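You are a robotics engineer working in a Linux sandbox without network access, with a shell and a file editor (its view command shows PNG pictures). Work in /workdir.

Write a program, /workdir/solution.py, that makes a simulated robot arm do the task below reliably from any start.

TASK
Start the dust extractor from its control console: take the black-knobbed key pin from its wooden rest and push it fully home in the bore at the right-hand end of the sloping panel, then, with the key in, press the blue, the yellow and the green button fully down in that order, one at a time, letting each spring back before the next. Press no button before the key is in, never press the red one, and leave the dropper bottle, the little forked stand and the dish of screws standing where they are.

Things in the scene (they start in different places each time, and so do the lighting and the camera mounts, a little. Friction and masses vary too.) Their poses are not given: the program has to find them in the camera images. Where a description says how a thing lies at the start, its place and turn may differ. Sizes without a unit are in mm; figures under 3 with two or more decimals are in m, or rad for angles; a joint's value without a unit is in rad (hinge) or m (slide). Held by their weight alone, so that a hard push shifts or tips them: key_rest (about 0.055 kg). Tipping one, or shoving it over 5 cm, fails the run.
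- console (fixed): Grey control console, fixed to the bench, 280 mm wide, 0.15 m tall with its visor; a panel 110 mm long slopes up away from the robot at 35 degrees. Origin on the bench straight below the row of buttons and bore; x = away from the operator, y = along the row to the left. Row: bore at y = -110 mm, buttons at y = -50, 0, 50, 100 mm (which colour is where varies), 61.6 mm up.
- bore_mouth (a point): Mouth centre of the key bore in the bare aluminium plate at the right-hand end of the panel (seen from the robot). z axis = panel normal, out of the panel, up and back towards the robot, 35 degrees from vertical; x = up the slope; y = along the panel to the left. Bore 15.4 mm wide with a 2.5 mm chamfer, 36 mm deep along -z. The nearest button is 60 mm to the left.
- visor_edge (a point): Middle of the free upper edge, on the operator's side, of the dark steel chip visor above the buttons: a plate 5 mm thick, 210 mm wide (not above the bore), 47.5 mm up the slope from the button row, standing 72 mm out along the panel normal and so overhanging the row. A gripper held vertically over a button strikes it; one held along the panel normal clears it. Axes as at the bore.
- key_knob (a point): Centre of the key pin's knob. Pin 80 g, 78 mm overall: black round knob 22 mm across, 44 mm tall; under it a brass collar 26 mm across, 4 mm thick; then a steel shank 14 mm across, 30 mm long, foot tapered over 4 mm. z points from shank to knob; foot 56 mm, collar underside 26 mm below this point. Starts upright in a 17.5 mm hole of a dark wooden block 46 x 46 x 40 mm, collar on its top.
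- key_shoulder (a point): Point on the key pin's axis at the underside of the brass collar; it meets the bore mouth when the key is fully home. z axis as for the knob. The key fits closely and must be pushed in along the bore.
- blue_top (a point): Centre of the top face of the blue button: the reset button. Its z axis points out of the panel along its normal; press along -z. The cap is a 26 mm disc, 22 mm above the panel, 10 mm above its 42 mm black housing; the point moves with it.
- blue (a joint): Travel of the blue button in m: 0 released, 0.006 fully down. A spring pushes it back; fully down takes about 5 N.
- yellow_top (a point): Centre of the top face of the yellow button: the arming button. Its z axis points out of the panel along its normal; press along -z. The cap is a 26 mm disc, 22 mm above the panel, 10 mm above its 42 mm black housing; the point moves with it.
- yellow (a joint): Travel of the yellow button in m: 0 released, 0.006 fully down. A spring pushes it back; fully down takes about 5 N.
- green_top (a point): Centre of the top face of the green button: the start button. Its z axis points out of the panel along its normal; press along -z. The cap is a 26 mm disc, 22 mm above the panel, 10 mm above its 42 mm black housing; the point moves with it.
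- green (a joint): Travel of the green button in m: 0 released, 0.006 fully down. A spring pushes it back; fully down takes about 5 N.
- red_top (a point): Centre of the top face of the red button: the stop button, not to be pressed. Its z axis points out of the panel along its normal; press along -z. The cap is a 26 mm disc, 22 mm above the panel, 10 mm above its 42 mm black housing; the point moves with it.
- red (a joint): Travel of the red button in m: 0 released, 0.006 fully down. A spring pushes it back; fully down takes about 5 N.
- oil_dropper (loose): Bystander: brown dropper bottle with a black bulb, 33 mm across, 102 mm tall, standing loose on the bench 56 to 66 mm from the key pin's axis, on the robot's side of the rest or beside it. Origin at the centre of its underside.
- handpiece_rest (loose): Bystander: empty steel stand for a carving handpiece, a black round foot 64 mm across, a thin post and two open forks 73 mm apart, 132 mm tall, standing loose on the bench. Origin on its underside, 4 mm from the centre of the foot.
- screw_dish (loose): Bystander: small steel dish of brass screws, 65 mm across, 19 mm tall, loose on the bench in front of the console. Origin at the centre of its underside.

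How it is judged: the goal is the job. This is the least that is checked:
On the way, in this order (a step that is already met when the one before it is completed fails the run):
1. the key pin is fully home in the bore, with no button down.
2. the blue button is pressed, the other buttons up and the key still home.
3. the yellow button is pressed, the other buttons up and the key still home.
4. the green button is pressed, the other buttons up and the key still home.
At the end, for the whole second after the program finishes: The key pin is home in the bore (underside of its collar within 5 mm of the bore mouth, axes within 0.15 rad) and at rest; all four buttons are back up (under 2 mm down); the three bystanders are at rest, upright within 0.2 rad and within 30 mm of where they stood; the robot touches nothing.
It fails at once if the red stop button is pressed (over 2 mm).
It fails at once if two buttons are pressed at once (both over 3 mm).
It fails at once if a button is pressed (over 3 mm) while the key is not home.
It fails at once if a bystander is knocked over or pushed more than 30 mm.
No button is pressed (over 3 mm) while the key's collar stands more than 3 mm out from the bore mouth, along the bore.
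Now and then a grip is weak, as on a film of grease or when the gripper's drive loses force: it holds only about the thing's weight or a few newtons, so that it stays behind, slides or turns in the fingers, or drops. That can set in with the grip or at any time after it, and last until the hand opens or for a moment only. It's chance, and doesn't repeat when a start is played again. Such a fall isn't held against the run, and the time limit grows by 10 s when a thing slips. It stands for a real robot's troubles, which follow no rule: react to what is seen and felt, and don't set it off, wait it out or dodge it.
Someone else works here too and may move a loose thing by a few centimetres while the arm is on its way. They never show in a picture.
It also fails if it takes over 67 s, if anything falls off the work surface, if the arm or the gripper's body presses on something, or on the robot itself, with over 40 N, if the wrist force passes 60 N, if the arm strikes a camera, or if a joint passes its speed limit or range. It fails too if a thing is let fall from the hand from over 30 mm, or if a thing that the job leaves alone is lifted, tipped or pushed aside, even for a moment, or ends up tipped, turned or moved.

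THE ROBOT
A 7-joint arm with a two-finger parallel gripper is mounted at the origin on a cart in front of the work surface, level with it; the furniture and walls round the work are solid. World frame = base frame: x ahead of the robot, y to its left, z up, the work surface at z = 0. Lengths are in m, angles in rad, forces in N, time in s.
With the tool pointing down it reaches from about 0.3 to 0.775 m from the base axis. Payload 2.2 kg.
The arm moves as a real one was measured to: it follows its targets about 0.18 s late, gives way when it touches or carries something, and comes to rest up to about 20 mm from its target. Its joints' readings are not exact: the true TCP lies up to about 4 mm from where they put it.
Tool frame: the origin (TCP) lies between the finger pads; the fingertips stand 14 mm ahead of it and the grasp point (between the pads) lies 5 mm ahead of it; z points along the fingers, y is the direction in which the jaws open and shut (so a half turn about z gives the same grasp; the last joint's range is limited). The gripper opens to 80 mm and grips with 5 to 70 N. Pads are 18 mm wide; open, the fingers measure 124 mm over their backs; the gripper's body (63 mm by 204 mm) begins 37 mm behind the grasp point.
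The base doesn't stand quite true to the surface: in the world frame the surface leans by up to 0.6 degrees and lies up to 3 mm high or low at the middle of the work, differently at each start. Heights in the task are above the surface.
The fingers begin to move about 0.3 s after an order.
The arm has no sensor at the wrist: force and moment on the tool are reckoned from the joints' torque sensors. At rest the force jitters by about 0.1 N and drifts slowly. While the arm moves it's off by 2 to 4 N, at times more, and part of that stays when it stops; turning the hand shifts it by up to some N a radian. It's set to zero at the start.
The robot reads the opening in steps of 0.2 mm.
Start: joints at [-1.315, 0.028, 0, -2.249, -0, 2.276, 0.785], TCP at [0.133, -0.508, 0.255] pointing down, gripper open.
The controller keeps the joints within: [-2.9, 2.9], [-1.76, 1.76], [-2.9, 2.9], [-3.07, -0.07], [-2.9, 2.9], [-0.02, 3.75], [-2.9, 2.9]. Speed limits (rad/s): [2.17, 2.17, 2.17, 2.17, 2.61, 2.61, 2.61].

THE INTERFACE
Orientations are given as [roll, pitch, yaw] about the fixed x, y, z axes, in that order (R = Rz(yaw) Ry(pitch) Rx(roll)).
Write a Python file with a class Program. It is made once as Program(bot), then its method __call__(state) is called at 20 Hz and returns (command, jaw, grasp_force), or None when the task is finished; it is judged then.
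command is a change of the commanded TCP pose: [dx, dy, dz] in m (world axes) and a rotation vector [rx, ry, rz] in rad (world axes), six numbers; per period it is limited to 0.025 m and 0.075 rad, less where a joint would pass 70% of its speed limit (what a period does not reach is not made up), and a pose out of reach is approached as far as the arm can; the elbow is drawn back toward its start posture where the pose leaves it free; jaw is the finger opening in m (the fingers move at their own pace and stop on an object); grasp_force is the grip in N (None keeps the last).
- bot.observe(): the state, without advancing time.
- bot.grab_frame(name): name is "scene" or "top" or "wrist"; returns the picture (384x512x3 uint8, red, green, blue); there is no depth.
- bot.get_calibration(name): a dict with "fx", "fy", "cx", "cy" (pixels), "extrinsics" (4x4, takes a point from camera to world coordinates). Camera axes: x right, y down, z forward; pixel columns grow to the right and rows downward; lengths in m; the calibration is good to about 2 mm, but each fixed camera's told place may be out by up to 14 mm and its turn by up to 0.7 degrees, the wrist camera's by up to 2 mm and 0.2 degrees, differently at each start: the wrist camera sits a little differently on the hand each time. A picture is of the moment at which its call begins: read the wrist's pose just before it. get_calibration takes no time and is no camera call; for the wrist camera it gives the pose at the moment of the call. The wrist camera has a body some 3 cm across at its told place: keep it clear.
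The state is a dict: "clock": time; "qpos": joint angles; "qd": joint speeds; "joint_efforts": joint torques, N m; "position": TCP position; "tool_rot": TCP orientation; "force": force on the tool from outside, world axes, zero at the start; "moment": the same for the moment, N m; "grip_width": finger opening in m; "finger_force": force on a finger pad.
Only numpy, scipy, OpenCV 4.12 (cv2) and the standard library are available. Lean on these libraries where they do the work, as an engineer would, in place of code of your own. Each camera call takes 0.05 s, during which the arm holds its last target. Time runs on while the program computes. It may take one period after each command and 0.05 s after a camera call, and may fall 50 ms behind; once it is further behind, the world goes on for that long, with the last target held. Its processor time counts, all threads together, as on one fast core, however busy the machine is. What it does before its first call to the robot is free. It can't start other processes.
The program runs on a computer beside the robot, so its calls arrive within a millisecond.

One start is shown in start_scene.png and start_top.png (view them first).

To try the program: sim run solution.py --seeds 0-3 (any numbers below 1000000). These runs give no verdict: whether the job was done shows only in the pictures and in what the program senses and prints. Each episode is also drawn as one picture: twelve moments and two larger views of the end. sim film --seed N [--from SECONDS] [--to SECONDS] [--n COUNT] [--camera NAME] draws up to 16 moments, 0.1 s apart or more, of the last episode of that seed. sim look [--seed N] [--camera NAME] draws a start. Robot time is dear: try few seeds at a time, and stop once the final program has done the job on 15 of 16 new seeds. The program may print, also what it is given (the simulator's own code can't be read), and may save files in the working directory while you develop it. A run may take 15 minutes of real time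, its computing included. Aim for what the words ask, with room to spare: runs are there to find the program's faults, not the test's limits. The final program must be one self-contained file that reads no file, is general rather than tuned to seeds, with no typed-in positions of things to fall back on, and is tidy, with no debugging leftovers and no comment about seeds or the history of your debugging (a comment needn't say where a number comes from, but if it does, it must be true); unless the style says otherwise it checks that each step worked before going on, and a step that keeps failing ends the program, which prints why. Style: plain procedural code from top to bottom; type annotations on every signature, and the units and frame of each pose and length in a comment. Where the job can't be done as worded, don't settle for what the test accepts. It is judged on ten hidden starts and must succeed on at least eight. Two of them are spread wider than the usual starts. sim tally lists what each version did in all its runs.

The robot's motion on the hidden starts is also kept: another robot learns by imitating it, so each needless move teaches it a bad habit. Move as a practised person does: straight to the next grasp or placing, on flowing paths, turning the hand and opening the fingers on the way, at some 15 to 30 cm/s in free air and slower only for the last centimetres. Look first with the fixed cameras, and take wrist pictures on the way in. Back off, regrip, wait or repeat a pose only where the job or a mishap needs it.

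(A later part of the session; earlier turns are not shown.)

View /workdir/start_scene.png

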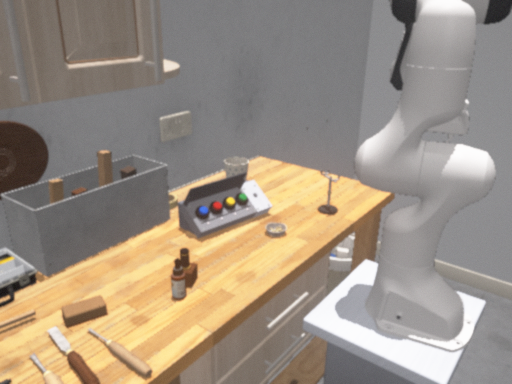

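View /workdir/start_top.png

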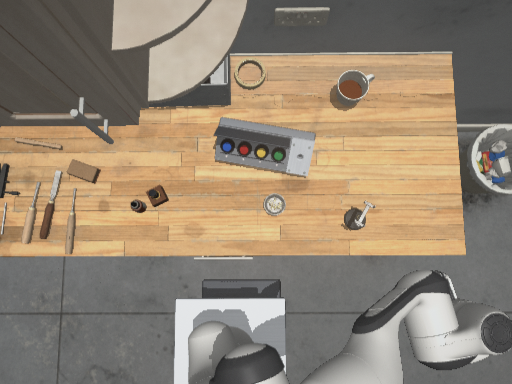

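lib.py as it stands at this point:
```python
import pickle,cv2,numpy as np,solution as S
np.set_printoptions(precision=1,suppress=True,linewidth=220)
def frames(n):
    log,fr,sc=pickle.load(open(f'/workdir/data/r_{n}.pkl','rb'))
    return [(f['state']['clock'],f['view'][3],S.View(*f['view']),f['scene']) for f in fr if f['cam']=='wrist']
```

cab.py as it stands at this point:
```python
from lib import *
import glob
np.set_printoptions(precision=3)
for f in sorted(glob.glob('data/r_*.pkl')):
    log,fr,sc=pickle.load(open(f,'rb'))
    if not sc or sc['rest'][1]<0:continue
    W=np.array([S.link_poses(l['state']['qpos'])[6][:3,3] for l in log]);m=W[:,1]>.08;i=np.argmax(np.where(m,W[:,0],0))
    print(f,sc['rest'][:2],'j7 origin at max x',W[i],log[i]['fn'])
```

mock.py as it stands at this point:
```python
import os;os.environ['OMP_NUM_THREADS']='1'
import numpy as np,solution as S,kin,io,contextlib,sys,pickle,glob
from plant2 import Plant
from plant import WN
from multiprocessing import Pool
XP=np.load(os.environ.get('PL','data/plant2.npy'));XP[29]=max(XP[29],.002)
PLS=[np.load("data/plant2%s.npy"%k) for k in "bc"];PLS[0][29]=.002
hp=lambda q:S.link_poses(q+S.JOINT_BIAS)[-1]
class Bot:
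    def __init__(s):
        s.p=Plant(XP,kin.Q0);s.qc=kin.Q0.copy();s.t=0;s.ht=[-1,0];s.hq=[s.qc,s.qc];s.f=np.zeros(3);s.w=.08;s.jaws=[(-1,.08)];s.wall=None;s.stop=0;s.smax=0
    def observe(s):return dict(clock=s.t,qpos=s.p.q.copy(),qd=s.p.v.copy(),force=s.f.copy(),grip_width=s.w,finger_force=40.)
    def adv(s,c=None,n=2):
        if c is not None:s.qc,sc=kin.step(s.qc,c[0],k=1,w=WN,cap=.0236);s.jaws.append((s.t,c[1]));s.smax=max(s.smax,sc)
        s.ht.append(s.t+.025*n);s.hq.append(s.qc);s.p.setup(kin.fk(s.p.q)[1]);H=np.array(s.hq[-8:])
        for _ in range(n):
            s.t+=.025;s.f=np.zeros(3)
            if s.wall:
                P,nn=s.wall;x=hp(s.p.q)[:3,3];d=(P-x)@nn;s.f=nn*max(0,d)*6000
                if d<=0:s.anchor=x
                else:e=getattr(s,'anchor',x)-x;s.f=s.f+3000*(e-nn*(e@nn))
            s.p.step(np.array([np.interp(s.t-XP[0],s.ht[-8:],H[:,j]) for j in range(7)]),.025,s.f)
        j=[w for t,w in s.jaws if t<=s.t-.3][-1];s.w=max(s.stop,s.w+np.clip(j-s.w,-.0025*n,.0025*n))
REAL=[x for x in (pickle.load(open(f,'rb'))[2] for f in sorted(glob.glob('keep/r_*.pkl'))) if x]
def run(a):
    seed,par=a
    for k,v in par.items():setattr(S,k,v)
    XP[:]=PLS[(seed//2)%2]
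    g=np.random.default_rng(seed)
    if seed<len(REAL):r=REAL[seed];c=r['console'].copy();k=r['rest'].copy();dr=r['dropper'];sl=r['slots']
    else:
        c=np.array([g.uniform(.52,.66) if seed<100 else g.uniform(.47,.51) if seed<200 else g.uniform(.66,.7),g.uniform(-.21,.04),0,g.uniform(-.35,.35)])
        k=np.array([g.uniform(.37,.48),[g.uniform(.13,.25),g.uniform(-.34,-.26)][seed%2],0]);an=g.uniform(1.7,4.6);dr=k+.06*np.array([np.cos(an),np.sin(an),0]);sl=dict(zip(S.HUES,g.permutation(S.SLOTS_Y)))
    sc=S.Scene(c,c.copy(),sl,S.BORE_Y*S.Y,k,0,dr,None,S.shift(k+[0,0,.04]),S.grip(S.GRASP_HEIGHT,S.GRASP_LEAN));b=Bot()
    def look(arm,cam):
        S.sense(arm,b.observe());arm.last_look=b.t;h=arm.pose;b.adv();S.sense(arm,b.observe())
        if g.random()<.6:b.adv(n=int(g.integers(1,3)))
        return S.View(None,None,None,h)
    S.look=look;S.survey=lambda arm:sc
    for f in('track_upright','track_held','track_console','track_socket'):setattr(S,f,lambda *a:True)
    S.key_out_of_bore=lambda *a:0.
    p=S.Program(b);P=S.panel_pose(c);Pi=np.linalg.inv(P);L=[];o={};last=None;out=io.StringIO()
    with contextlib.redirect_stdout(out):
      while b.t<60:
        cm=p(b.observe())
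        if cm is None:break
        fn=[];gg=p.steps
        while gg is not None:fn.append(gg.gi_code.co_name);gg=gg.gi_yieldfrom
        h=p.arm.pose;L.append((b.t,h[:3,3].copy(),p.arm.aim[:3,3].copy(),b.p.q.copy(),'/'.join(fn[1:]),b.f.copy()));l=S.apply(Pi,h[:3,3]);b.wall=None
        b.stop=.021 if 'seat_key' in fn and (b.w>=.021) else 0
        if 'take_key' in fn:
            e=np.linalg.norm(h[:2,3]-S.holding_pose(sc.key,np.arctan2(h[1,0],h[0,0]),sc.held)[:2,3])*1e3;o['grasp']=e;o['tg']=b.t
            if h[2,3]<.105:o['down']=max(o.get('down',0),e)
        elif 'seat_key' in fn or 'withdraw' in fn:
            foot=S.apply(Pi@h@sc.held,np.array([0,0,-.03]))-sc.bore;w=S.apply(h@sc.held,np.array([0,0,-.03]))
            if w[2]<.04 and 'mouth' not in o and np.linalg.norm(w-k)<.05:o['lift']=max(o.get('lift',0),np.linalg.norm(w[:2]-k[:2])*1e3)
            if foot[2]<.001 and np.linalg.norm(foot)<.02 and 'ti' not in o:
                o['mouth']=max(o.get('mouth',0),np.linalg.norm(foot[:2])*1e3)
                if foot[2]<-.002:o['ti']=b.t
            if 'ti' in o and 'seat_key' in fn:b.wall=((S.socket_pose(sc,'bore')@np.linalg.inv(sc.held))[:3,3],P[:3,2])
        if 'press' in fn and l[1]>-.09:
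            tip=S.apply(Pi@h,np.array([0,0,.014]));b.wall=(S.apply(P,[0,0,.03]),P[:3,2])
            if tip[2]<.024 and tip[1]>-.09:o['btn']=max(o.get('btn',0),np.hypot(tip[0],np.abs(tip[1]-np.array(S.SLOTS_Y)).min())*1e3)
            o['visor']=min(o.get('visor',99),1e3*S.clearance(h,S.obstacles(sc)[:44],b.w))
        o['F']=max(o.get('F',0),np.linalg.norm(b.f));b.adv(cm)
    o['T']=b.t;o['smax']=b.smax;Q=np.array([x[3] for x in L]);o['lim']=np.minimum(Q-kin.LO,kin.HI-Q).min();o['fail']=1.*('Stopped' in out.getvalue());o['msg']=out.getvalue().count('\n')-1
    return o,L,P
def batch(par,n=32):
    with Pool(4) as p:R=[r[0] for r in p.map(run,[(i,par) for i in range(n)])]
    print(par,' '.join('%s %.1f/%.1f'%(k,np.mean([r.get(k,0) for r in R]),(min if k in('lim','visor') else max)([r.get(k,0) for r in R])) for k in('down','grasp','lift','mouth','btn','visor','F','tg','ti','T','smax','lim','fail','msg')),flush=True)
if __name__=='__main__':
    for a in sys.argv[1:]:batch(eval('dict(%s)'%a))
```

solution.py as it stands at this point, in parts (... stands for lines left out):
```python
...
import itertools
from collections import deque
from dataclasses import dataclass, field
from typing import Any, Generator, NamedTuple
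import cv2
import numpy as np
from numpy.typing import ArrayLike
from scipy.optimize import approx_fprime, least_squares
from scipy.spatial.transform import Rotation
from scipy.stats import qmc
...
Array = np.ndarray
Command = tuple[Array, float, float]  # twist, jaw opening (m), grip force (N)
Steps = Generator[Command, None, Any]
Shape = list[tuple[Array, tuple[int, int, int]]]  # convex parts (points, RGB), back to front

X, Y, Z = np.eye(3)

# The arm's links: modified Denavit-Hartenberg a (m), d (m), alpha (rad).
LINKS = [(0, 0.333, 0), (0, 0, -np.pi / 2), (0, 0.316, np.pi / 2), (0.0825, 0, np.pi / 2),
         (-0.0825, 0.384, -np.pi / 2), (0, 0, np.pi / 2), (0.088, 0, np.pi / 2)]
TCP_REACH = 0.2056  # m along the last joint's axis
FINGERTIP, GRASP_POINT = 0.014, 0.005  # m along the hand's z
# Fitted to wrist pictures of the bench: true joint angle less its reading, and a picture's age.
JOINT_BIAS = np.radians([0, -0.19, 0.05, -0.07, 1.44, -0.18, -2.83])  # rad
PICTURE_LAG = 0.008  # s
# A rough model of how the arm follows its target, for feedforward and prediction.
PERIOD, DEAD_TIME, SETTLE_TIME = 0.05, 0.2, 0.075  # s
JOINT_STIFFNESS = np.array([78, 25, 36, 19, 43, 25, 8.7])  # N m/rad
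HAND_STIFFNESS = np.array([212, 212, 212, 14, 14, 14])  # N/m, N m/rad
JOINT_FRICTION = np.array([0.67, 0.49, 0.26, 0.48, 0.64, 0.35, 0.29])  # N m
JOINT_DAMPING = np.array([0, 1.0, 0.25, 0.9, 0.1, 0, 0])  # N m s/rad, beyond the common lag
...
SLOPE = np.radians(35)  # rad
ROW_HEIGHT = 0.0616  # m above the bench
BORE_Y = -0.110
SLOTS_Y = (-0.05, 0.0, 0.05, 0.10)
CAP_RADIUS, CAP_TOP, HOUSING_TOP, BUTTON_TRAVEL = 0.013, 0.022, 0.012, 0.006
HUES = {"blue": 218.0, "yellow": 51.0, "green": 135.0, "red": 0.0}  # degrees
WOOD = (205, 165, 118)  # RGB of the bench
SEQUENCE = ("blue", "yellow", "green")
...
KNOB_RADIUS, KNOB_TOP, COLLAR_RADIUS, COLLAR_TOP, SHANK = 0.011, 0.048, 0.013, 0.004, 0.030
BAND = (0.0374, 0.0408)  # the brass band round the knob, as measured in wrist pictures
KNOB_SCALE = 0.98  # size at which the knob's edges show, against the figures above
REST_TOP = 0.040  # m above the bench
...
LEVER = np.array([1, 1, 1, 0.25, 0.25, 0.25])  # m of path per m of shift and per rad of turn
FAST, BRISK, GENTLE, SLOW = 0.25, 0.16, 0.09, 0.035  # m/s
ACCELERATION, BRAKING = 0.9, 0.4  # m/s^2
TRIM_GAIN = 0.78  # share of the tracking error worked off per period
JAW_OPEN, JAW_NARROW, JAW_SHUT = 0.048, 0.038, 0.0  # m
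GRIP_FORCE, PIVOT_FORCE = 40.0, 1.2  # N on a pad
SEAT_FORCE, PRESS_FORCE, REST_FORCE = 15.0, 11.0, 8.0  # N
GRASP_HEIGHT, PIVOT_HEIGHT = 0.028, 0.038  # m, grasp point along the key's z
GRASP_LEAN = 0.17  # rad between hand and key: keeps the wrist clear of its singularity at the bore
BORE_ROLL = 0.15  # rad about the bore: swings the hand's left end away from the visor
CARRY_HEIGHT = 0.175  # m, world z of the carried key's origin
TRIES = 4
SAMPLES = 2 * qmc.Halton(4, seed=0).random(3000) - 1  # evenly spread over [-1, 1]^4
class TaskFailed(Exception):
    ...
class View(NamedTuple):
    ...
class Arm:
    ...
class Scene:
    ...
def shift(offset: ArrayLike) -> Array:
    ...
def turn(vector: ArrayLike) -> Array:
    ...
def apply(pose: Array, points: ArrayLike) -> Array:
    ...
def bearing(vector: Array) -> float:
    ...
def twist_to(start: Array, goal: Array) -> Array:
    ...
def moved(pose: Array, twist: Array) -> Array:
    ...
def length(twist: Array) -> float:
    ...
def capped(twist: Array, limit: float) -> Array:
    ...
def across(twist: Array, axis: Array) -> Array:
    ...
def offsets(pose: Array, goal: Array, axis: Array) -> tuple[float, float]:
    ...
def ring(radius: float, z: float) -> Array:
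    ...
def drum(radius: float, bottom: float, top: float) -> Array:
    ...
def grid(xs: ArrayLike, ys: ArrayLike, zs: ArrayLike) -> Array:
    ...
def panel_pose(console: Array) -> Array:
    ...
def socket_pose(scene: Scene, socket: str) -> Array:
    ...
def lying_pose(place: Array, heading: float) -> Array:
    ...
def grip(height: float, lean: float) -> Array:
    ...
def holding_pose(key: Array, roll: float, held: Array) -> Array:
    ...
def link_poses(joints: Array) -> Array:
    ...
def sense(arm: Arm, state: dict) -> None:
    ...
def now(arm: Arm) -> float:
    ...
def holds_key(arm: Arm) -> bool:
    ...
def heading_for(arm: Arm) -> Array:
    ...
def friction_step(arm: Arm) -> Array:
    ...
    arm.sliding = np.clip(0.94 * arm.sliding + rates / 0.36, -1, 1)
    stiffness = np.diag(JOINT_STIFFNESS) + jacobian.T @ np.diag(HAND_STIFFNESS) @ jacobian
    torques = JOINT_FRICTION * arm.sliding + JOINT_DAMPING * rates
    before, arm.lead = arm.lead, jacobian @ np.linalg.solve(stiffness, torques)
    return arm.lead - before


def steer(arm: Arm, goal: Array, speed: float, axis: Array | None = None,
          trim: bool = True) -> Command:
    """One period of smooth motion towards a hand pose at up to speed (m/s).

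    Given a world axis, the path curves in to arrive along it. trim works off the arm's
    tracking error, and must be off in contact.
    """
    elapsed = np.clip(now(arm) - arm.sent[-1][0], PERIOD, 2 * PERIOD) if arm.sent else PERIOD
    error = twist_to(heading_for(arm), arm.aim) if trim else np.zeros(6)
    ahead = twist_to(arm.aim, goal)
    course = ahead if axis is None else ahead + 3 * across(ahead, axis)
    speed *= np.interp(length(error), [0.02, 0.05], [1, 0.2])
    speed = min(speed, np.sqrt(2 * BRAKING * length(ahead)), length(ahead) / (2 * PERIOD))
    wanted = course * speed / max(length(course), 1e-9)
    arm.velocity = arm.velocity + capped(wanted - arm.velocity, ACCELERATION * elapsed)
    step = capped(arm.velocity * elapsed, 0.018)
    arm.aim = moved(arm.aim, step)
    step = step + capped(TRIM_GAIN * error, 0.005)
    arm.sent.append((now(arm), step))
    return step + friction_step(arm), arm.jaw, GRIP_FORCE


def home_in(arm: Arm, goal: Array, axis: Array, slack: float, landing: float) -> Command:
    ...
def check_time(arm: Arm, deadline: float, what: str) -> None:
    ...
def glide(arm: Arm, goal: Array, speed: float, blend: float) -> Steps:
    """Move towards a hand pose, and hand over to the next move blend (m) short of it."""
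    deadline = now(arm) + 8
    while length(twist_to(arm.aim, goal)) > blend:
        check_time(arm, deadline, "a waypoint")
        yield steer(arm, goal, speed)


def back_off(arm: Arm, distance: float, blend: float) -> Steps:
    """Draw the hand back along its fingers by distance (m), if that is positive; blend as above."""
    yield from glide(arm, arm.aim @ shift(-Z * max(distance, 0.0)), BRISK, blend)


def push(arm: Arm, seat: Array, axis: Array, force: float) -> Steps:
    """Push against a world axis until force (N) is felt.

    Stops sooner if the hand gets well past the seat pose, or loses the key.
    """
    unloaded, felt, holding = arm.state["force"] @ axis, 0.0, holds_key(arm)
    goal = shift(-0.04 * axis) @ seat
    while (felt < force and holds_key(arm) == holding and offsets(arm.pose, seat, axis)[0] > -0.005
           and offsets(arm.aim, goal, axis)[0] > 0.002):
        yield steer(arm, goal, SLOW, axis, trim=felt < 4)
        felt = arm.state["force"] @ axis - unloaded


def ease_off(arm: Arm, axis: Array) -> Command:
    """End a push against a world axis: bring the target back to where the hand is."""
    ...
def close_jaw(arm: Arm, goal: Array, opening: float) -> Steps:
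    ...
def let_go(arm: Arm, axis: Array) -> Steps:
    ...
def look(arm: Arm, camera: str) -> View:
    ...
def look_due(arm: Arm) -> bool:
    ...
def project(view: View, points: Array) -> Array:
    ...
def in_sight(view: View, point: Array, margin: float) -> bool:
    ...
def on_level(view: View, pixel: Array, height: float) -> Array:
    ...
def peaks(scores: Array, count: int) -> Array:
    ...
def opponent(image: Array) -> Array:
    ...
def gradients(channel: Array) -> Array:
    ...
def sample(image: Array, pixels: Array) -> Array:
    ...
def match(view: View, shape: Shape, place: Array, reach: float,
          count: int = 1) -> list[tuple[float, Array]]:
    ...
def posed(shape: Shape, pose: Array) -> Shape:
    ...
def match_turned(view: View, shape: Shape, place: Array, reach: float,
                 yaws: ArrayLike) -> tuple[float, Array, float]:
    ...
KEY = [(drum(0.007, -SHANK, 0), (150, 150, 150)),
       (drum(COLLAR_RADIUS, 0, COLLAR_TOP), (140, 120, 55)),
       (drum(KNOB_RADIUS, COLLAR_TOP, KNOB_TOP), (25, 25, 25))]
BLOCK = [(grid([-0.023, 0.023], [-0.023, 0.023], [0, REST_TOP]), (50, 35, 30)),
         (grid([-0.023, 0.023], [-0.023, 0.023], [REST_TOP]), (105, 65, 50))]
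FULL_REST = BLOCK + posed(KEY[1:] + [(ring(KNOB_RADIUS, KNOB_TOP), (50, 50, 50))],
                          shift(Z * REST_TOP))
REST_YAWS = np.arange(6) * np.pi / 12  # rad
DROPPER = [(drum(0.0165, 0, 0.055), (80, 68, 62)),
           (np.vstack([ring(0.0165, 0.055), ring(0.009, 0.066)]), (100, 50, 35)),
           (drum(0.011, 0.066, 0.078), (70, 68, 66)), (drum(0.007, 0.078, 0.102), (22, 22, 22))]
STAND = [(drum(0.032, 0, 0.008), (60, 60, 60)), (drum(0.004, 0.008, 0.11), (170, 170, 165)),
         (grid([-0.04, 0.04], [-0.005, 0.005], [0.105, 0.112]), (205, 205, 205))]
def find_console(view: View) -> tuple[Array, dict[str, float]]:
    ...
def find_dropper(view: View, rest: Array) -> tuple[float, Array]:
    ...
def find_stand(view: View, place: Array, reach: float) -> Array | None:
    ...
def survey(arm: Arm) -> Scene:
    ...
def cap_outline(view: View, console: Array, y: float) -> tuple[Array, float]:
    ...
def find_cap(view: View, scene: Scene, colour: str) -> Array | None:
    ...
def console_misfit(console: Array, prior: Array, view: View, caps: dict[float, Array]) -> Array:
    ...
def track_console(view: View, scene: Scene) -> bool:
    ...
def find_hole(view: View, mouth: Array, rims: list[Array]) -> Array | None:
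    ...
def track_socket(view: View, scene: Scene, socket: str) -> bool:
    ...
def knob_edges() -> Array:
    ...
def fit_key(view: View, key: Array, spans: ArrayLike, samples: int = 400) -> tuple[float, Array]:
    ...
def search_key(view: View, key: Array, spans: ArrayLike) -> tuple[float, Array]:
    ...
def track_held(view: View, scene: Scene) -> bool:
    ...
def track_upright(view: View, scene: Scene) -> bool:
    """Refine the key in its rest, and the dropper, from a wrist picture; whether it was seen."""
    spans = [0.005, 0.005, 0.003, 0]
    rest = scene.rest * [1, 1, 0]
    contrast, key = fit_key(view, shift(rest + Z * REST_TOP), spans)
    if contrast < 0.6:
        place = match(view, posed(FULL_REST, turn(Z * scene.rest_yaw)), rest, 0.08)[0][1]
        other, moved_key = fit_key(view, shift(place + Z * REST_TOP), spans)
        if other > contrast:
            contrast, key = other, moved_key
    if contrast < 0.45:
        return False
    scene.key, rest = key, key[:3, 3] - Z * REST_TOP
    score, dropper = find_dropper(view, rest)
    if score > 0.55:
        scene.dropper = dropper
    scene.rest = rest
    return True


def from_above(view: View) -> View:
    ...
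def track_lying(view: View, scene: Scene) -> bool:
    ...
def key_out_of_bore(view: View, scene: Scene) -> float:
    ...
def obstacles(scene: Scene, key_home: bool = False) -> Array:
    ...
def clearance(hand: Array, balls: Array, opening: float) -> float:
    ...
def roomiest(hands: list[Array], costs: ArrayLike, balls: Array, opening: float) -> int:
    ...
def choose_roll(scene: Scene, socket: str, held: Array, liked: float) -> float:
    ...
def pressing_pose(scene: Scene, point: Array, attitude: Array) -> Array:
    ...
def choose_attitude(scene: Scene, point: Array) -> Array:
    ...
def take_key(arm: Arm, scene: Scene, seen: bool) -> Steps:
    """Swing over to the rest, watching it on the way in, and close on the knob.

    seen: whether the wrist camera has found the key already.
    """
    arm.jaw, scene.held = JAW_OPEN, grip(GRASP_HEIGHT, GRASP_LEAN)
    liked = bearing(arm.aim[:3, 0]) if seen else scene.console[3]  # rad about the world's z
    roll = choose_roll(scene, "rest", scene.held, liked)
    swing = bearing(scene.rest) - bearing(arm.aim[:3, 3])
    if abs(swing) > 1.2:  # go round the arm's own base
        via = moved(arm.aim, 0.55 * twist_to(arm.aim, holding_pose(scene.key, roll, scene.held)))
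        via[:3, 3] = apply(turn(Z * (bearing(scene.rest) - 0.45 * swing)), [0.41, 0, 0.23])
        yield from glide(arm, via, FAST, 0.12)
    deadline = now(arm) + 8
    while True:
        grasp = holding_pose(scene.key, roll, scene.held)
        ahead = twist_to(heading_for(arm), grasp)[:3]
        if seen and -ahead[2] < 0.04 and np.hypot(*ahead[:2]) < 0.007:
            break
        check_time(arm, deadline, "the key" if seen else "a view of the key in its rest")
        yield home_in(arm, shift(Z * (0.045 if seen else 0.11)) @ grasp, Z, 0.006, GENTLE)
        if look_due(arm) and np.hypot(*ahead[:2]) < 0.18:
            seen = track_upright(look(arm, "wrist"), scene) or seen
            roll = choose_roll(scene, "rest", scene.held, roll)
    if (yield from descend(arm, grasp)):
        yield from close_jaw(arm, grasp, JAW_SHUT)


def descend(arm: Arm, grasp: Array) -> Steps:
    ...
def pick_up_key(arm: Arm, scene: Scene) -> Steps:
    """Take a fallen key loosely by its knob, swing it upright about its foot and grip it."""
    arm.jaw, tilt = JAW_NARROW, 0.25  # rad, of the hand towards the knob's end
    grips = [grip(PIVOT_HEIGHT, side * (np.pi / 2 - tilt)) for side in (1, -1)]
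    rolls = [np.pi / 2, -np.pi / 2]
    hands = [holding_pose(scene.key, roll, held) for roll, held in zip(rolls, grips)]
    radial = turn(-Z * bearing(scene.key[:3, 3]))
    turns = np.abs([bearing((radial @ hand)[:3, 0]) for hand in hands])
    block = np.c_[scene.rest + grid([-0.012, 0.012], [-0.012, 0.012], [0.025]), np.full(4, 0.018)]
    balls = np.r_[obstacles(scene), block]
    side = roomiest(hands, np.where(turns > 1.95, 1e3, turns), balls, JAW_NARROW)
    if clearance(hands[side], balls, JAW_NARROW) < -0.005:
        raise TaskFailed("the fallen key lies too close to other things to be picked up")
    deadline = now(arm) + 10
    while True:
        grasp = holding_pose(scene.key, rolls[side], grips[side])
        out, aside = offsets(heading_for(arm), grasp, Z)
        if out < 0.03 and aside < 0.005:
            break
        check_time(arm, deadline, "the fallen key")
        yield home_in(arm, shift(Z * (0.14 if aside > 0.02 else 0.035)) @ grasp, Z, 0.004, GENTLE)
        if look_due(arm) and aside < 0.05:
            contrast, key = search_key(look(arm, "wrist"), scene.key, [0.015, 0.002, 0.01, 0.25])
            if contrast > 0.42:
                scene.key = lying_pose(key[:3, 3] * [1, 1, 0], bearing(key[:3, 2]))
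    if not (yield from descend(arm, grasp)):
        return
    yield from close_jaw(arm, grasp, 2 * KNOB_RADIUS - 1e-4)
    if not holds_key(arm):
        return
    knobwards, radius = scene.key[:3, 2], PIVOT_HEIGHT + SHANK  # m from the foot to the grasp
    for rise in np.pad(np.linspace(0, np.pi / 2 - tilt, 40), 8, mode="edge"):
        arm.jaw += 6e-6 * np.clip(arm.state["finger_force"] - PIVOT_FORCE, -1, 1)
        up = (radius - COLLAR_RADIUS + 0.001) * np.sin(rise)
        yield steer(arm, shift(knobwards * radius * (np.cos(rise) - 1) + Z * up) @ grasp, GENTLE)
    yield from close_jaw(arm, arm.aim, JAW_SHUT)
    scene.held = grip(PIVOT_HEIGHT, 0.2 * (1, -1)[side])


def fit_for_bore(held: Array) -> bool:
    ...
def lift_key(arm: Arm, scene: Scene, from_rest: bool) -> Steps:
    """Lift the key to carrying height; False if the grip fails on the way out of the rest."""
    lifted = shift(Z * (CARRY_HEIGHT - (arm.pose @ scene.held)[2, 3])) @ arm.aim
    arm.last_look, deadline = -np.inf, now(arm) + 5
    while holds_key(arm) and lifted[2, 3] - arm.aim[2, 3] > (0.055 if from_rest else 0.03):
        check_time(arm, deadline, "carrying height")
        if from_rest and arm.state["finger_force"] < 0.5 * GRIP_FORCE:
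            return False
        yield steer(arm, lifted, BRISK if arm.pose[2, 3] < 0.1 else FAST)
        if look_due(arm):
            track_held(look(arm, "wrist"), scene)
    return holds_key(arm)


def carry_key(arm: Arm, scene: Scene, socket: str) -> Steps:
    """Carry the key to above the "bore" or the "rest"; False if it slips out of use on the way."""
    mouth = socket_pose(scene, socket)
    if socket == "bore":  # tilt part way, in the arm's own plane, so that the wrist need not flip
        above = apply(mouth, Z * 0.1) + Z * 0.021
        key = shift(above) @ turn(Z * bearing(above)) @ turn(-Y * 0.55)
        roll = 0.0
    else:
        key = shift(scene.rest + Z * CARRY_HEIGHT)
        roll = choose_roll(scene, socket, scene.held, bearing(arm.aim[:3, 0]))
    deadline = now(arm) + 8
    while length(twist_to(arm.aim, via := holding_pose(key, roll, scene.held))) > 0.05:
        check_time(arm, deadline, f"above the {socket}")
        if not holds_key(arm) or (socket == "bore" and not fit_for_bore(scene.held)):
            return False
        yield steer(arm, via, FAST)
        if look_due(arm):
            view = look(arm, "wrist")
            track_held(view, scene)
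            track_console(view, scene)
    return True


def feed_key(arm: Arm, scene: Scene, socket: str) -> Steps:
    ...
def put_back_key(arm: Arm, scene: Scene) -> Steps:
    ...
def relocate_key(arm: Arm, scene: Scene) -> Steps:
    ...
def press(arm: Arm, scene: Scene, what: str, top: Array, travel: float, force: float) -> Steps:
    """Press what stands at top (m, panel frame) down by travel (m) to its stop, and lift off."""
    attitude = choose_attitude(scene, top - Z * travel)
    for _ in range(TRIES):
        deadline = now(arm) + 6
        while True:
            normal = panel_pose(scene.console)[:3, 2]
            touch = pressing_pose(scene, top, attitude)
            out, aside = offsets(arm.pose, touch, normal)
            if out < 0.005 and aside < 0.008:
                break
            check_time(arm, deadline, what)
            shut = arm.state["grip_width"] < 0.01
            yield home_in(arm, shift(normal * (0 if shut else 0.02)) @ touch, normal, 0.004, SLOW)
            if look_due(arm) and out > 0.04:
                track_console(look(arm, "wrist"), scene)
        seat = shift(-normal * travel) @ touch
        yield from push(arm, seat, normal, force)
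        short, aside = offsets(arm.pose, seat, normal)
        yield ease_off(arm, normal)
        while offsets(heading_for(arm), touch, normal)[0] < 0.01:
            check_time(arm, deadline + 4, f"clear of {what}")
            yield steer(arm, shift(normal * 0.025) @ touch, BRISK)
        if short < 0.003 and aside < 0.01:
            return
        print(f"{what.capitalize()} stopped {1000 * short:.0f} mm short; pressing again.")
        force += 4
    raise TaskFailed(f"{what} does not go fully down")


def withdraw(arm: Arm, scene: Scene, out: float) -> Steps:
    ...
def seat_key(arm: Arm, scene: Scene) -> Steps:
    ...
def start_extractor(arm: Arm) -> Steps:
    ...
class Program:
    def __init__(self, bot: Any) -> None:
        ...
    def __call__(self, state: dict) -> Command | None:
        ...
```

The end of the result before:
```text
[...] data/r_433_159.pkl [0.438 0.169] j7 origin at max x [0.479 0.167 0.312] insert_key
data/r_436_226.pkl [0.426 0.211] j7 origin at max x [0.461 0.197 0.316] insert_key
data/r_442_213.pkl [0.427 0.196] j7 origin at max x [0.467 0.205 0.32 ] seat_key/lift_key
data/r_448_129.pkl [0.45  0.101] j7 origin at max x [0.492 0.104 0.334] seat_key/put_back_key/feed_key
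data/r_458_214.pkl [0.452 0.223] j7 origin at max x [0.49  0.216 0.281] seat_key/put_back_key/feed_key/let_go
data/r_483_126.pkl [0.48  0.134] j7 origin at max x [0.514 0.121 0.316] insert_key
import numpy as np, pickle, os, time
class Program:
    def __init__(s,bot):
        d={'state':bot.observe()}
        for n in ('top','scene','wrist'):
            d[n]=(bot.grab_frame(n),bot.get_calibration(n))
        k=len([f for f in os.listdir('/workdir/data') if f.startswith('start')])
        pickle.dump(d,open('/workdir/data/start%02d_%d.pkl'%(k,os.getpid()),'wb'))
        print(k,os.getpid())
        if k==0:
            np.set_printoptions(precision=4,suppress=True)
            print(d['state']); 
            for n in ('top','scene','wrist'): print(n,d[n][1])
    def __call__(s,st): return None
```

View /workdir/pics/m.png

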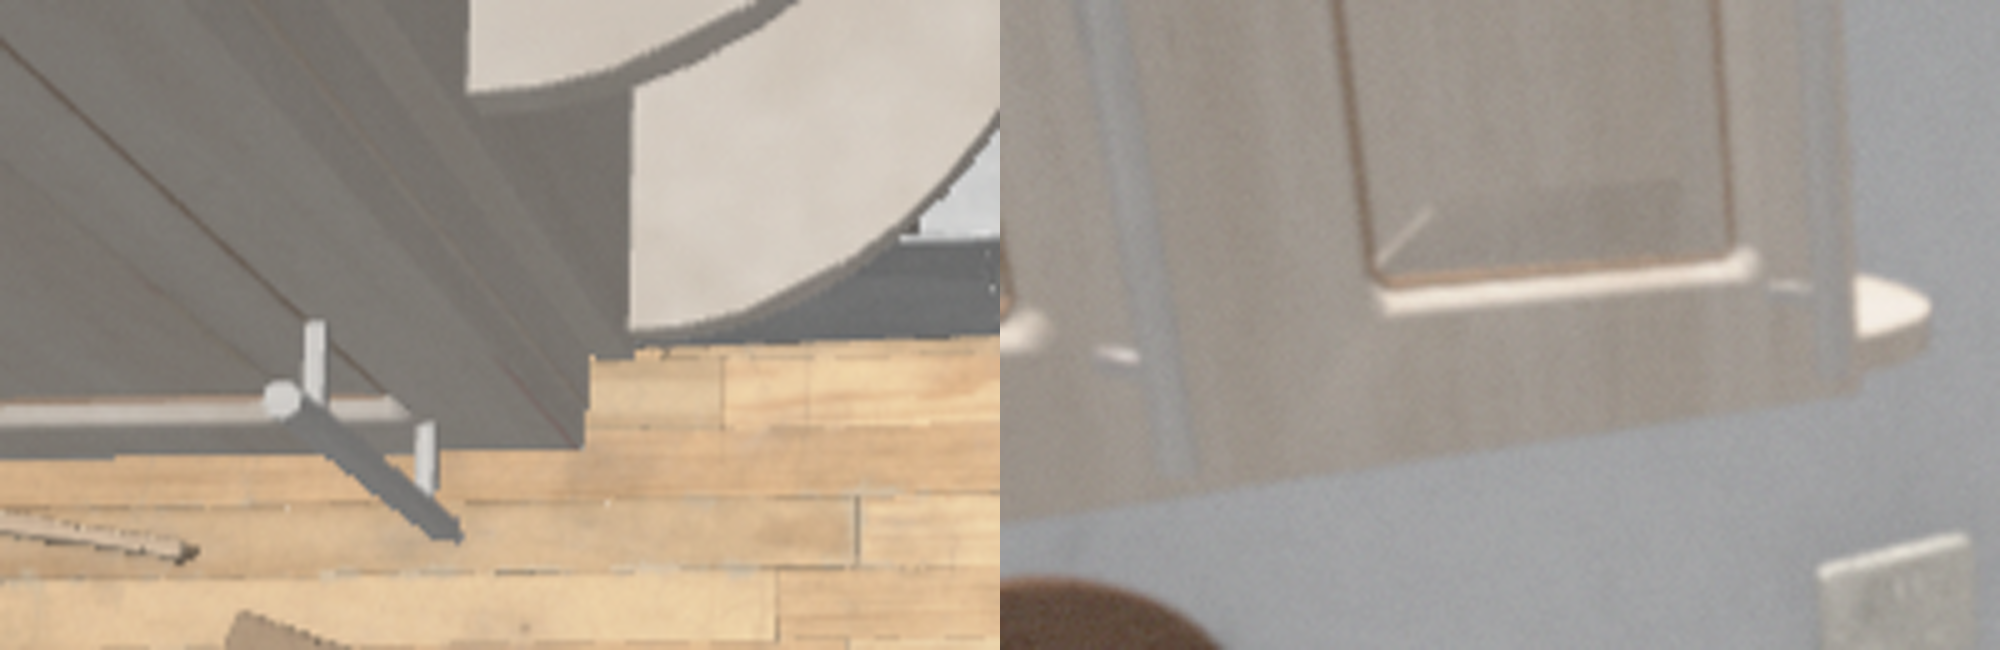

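```bash
cd /workdir && python - <<'E'
from lib import *
np.set_printoptions(precision=3)
d=pickle.load(open('data/s3.pkl','rb'))
def ray(k,p):
    c=d[k][1];E=c['extrinsics'];p=(np.array(p)+.5)/5-.5+{'top':(30,40),'scene':(0,0)}[k];r=E[:3,:3]@[(p[0]-c['cx'])/c['fx'],(p[1]-c['cy'])/c['fy'],1];return E[:3,3],r/np.linalg.norm(r)
def tri(a,b):
    (o1,r1),(o2,r2)=ray('top',a),ray('scene',b);t=np.linalg.lstsq(np.c_[r1,-r2],o2-o1,rcond=None)[0];print(o1+t[0]*r1,o2+t[1]*r2);return (o1+t[0]*r1+o2+t[1]*r2)/2
P=[tri((584,447),(860,392)),tri((450,530),(835,378)),tri((426,425),(772,287)),tri((408,412),(755,262))]
ims=[]
for i in range(16):
    d=pickle.load(open(f'data/s{i}.pkl','rb'));row=[]
    for k in('top','scene'):
        im,c=d[k];v=S.View(im,np.array([[c['fx'],0,c['cx']],[0,c['fy'],c['cy']],[0,0,1]]),c['extrinsics'],None);px=S.project(v,np.array(P))
        m=px.mean(0);w=cv2.resize(cv2.getRectSubPix((255*(im[...,::-1]/255)**.7).astype(np.uint8),(80,80),tuple(map(float,m))),None,fx=3,fy=3)
        for p in px:cv2.circle(w,tuple(np.int32((p-m+40)*3)),2,(0,0,255),-1)
        row.append(w)
    ims.append(np.hstack(row))
cv2.imwrite('pics/m.png',np.vstack([np.hstack(ims[k:k+4]) for k in range(0,16,4)]))
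E
```

View /workdir/pics/m.png

```text
[0.537 0.155 0.453] [0.544 0.162 0.457]
[0.498 0.207 0.468] [0.504 0.213 0.472]
[0.533 0.208 0.502] [0.539 0.214 0.506]
[0.536 0.212 0.512] [0.542 0.219 0.516]
```

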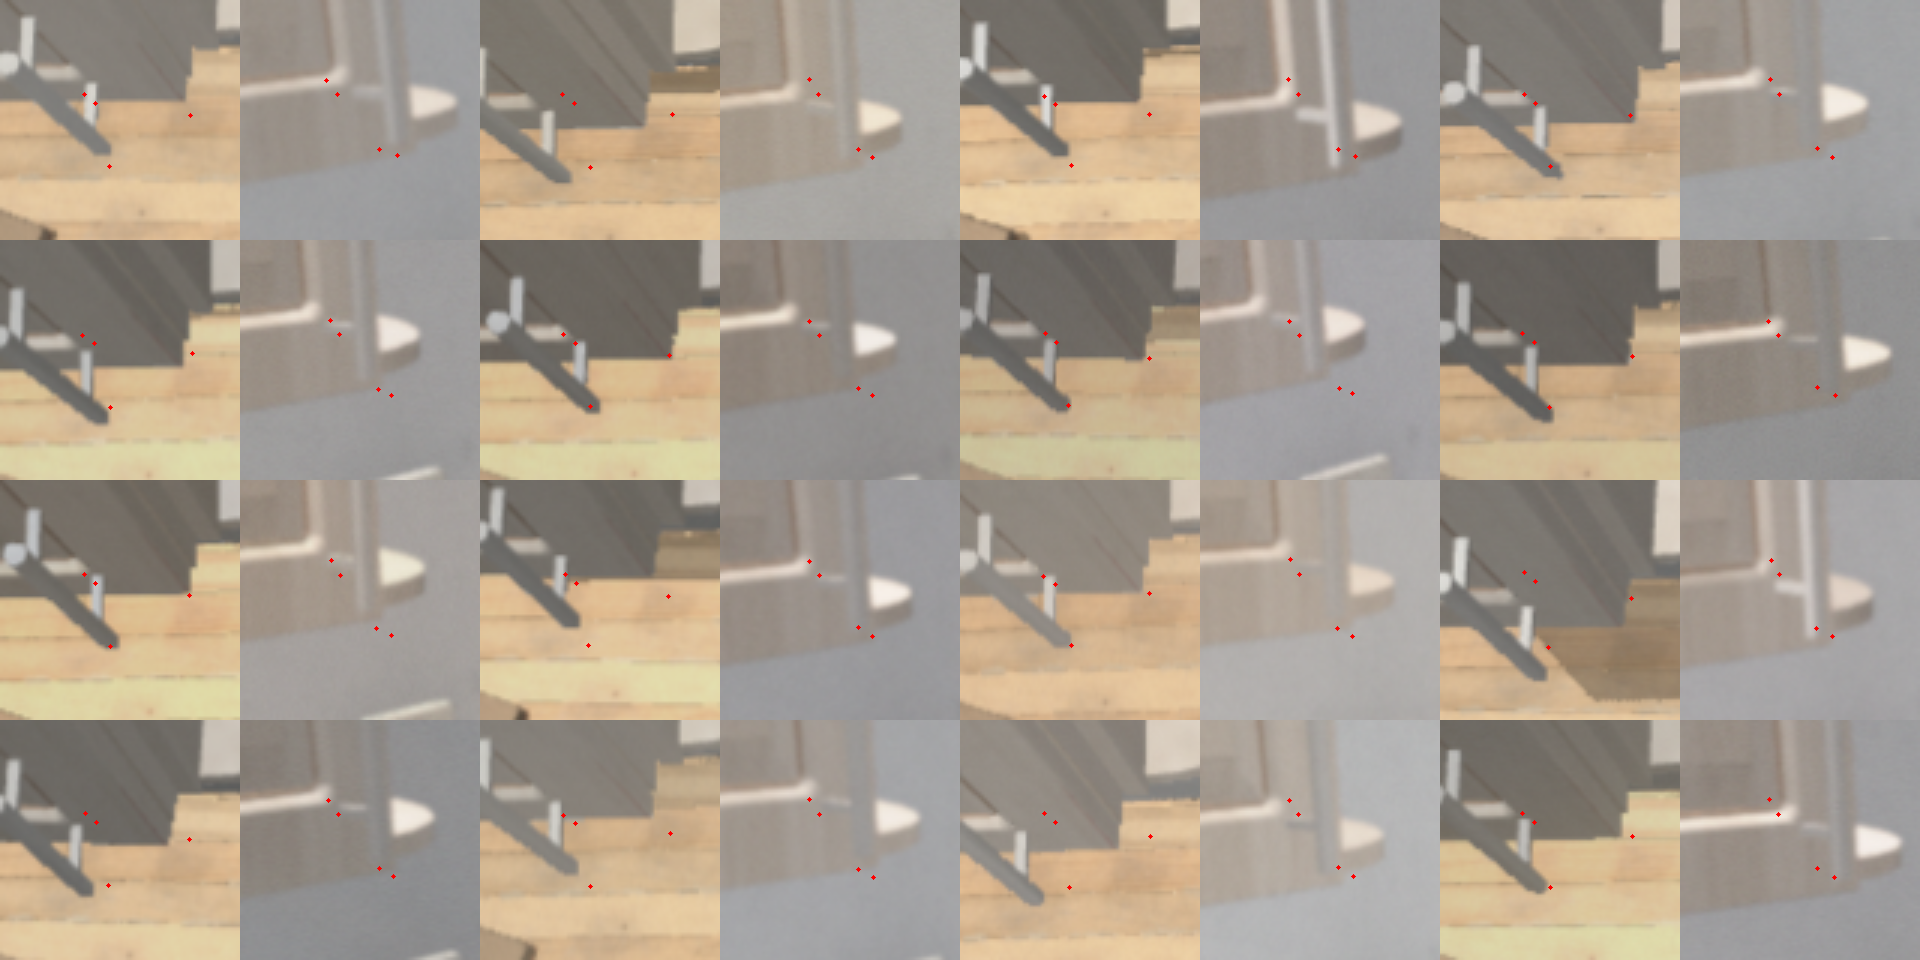

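```bash
cd /workdir && cp solution.py keep/v3.py && cat > cab.py <<'E'
import numpy as np,solution as S,pickle,glob,sys
CAP=np.vstack([S.ring(.044,-.288),S.ring(.03,-.288),S.ring(.044,-.26),S.ring(.044,-.23)])
def gap(h):
    p=S.apply(h,CAP);door=np.linalg.norm(np.maximum([.538,.163,.455]-p,0),axis=1)
    han=np.hypot(np.hypot(p[:,0]-.5,p[:,1]-.213),np.maximum(.468-p[:,2],0))-.006
    return min(door.min(),han.min())
if __name__=='__main__':
  np.set_printoptions(precision=3)
  for f in sys.argv[1:] or sorted(glob.glob('data/r_*.pkl')):
    log,fr,sc=pickle.load(open(f,'rb'))
    if not sc or sc['rest'][1]<0:continue
    g=np.array([gap(l['pose']) for l in log]);i=g.argmin();print(f,sc['rest'][:2],'gap %.0f'%(g[i]*1e3),S.apply(log[i]['pose'],-.288*S.Z),log[i]['fn'])
E
python cab.py
python - <<'E'
s=open('solution.py').read()
def rep(a,b):
    global s
    assert s.count(a)==1,a
    s=s.replace(a,b)
rep('''FINGERTIP, GRASP_POINT = 0.014, 0.005  # m along the hand's z
''','''FINGERTIP, GRASP_POINT, WRIST_TOP = 0.014, 0.005, -0.288  # m along the hand's z
# A wall cabinet hangs over the left of the bench. Allowing for the wrist's width and some room,
# the centre of its top must not exceed all three of these at once.
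CABINET = np.array([0.425, 0.08, 0.432])  # m, world
''')
rep('''def steer(arm''','''def overreach(hand: Array) -> float:
    """How far (m, world x) the wrist of a hand pose is too far forward to rise by the cabinet."""
    x, y, _ = apply(hand, Z * WRIST_TOP) - CABINET
    return float(max(0.0, min(x, 3 * y)))


def headroom(hand: Array) -> float:
    """How far (m) a hand pose can rise before its wrist is too high to go under the cabinet."""
    return float(CABINET[2] - apply(hand, Z * WRIST_TOP)[2])


def ducked(goal: Array, here: Array) -> Array:
    """A goal hand pose, leant back from the cabinet if it or the present pose is too high."""
    if min(headroom(goal), headroom(here)) > -0.002:
        return goal
    axis = np.cross(goal[:3, 3], Z) / np.hypot(*goal[:2, 3])
    return moved(goal, np.r_[0, 0, 0, axis * overreach(goal) / (WRIST_TOP * axis[1])])


def remaining(arm: Arm, goal: Array) -> float:
    """Path length (m) that is left to a hand pose."""
    return length(twist_to(arm.aim, ducked(goal, arm.aim)))


def steer(arm''')
rep('''    ahead = twist_to(arm.aim, goal)
    course''','''    ahead = twist_to(arm.aim, ducked(goal, arm.aim))
    if overreach(arm.aim) > 0.025:  # stay low until the wrist is out from under the cabinet
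        ahead[2] = min(ahead[2], headroom(arm.aim))
    course''')
rep("    while length(twist_to(arm.aim, goal)) > blend:","    while remaining(arm, goal) > blend:")
rep("    while length(twist_to(arm.aim, via := holding_pose(key, roll, scene.held))) > 0.05:","    while remaining(arm, via := holding_pose(key, roll, scene.held)) > 0.05:")
rep('''    if abs(swing) > 1.2:  # go round the arm's own base
        via = moved(arm.aim, 0.55 * twist_to(arm.aim, holding_pose(scene.key, roll, scene.held)))
        via[:3, 3] = apply(turn(Z * (bearing(scene.rest) - 0.45 * swing)), [0.41, 0, 0.23])
        yield from glide(arm, via, FAST, 0.12)
''','''    if abs(swing) > 1.2:  # go round the arm's own base, and down to pass under the cabinet
        via = moved(arm.aim, 0.75 * twist_to(arm.aim, holding_pose(scene.key, roll, scene.held)))
        via[:3, 3] = apply(turn(Z * (bearing(scene.rest) - 0.27 * swing)), [0.41, 0, 0.128])
        yield from glide(arm, via, FAST, 0.075)
''')
rep('''        ahead = twist_to(heading_for(arm), grasp)[:3]
        if seen and -ahead[2] < 0.04 and np.hypot(*ahead[:2]) < 0.007:
            break
''','''        offset = heading_for(arm)[:3, 3] - grasp[:3, 3]
        aside = np.hypot(*offset[:2])
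        if seen and offset[2] < 0.036 and aside < 0.007:
            break
''')
rep('''        yield home_in(arm, shift(Z * (0.045 if seen else 0.11)) @ grasp, Z, 0.006, GENTLE)
        if look_due(arm) and np.hypot(*ahead[:2]) < 0.18:
''','''        above = 0.04 if seen or aside > 0.03 else 0.11  # m; a wider view if the key is not there
        yield home_in(arm, shift(Z * above) @ grasp, Z, 0.006, GENTLE)
        if look_due(arm) and aside < 0.18:
''')
rep('''        out, aside = offsets(heading_for(arm), grasp, Z)
        if out < 0.03 and aside < 0.005:
            break
        check_time(arm, deadline, "the fallen key")
        yield home_in(arm, shift(Z * (0.14 if aside > 0.02 else 0.035)) @ grasp, Z, 0.004, GENTLE)
''','''        out, aside = offsets(heading_for(arm), ducked(grasp, arm.aim), Z)
        if out < 0.03 and aside < 0.005:
            break
        check_time(arm, deadline, "the fallen key")
        above = 0.14 if aside > 0.02 and out > 0.14 else 0.035  # m
        yield home_in(arm, shift(Z * above) @ grasp, Z, 0.004, GENTLE)
''')
rep('''    arm.last_look, deadline = -np.inf, now(arm) + 5
    while holds_key(arm) and lifted[2, 3] - arm.aim[2, 3] > (0.055 if from_rest else 0.03):
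''','''    drawn = shift(Z * 0.065) @ arm.aim  # straight up and out, before any leaning back
    arm.last_look, deadline = -np.inf, now(arm) + 5
    while holds_key(arm):
        coasting = max(arm.velocity[2], 0) ** 2 / (2 * ACCELERATION)  # m
        if arm.aim[2, 3] + coasting > lifted[2, 3] - 0.025:
            return True
''')
rep('''        yield steer(arm, lifted, BRISK if arm.pose[2, 3] < 0.1 else FAST)
        if look_due(arm):
            track_held(look(arm, "wrist"), scene)
    return holds_key(arm)
''','''        if arm.aim[2, 3] < drawn[2, 3] - 0.028:
            yield steer(arm, drawn, BRISK)
        else:
            yield steer(arm, lifted, FAST)
        if look_due(arm):
            track_held(look(arm, "wrist"), scene)
    return False
''')
rep('''        scene.dropper = dropper
    scene.rest = rest
''','''        scene.dropper = dropper
    elif np.linalg.norm(rest - scene.rest) < 0.025:  # the same camera error applies to both
        scene.dropper = scene.dropper + (rest - scene.rest) * [1, 1, 0]
    scene.rest = rest
''')
rep('''    Stops sooner if the hand gets well past the seat pose, or loses the key.
    """
''','''    Stops sooner if the hand gets well past the seat pose, or loses the key.
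    Returns how far (m) the hand went after its pads last felt nothing.
    """
''')
rep('''    goal = shift(-0.04 * axis) @ seat
''','''    goal, untouched = shift(-0.04 * axis) @ seat, arm.pose
''')
rep('''        felt = arm.state["force"] @ axis - unloaded
''','''        felt = arm.state["force"] @ axis - unloaded
        if arm.state["finger_force"] < 0.3:
            untouched = arm.pose
    return offsets(untouched, arm.pose, axis)[0]
''')
rep("        yield from push(arm, seat, normal, force)\n","        stroke = yield from push(arm, seat, normal, force)\n")
rep("        if short < 0.003 and aside < 0.01:","        if (stroke > 0.9 * travel or short < 0.003) and aside < 0.01:")
open('solution.py','w').write(s)
m=open('mock.py').read()
m=m.replace("import numpy as np,","import cab,numpy as np,")
m=m.replace("    sc=S.Scene(","""    if seed>=300:
        c=np.array([g.uniform(.55,.66),g.uniform(-.19,-.06),0,g.uniform(-.3,.3)]);k=np.array([g.uniform(.40,.53),g.uniform(.11,.29),0]);dr=k+.06*np.array([np.cos(an),np.sin(an),0])
    sc=S.Scene(""")
m=m.replace("        o['F']=max(","""        o['cab']=min(o.get('cab',99),1e3*cab.gap(h));DB=np.r_[np.c_[dr+np.outer([.02,.05],S.Z),[.0165]*2],np.c_[dr+np.outer([.072,.095],S.Z),[.011,.007]]]
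        if 'take_key' in fn and 'descend' not in fn and 'close_jaw' not in fn:o['dh']=min(o.get('dh',99),1e3*S.clearance(h,DB,b.w))
        if 'lift_key' in fn or 'carry_key' in fn:o['dk']=min(o.get('dk',99),1e3*(np.linalg.norm(S.apply(h@sc.held,np.outer([-.026,-.01,.002],S.Z))[:,None]-DB[:,:3],axis=2)-DB[:,3]-[[.007],[.007],[.013]]).min())
        o['F']=max(""")
m=m.replace("('lim','visor')","('lim','visor','cab','dh','dk')").replace("'btn','visor','F'","'btn','visor','cab','dh','dk','F'").replace("for i in range(n)]","for i in (range(n) if type(n)==int else n)]")
open('mock.py','w').write(m)
E
python -c "
from mock import *
batch({},48);batch({},range(300,332))"; cp solution.py keep/v4.py; cp keep/v3.py solution.py; python -c "
from mock import *
batch({},48);batch({},range(300,332))"; cp keep/v4.py solution.py
```

```text
data/r_345_246.pkl [0.361 0.239] gap 51 [0.4   0.217 0.49 ] take_key
data/r_388_197.pkl [0.394 0.21 ] gap 15 [0.439 0.199 0.47 ] seat_key/take_key
data/r_399_170.pkl [0.415 0.17 ] gap 22 [0.46  0.159 0.458] take_key
data/r_430_132.pkl [0.429 0.133] gap 28 [0.477 0.127 0.458] seat_key/carry_key
data/r_433_159.pkl [0.438 0.169] gap 10 [0.485 0.159 0.46 ] insert_key
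data/r_436_226.pkl [0.426 0.211] gap 0 [0.466 0.179 0.478] take_key
data/r_442_213.pkl [0.427 0.196] gap -2 [0.47  0.178 0.483] seat_key/take_key
data/r_448_129.pkl [0.45  0.101] gap 18 [0.487 0.131 0.456] seat_key/carry_key
data/r_458_214.pkl [0.452 0.223] gap -1 [0.487 0.175 0.49 ] seat_key/take_key
data/r_483_126.pkl [0.48  0.134] gap 11 [0.523 0.112 0.46 ] take_key
{} down 2.0/3.6 grasp 0.9/1.9 lift 2.9/4.6 mouth 0.8/2.7 btn 2.0/2.9 visor 9.0/7.2 cab 67.7/18.5 dh 33.8/21.2 dk 31.2/24.3 F 19.8/22.6 tg 4.5/5.7 ti 8.7/11.2 T 17.8/20.6 smax 1.8/13.9 lim 0.2/0.0 fail 0.0/0.0 msg 0.0/0.0
{} down 1.9/3.1 grasp 1.1/1.7 lift 3.6/5.1 mouth 0.5/1.2 btn 2.2/3.1 visor 9.0/8.1 cab 29.9/13.7 dh 30.4/21.3 dk 31.2/29.8 F 20.2/22.1 tg 5.3/5.8 ti 10.5/11.6 T 19.7/20.8 smax 1.2/1.9 lim 0.3/0.2 fail 0.0/0.0 msg 0.0/0.0
{} down 2.1/3.6 grasp 0.9/2.1 lift 2.4/4.4 mouth 0.8/2.5 btn 2.0/2.7 visor 9.0/7.9 cab 57.1/-4.3 dh 39.8/31.1 dk 30.8/24.2 F 19.8/22.6 tg 4.5/5.7 ti 8.7/10.9 T 17.7/20.3 smax 1.7/5.2 lim 0.2/0.0 fail 0.0/0.0 msg 0.0/0.0
{} down 2.2/3.0 grasp 1.0/1.8 lift 3.0/4.6 mouth 0.5/1.1 btn 2.2/3.2 visor 9.0/7.8 cab 3.6/-5.5 dh 40.0/27.3 dk 30.0/21.5 F 20.2/22.2 tg 5.4/5.9 ti 10.2/11.2 T 19.4/20.2 smax 1.2/1.9 lim 0.3/0.2 fail 0.0/0.0 msg 0.0/0.0
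```

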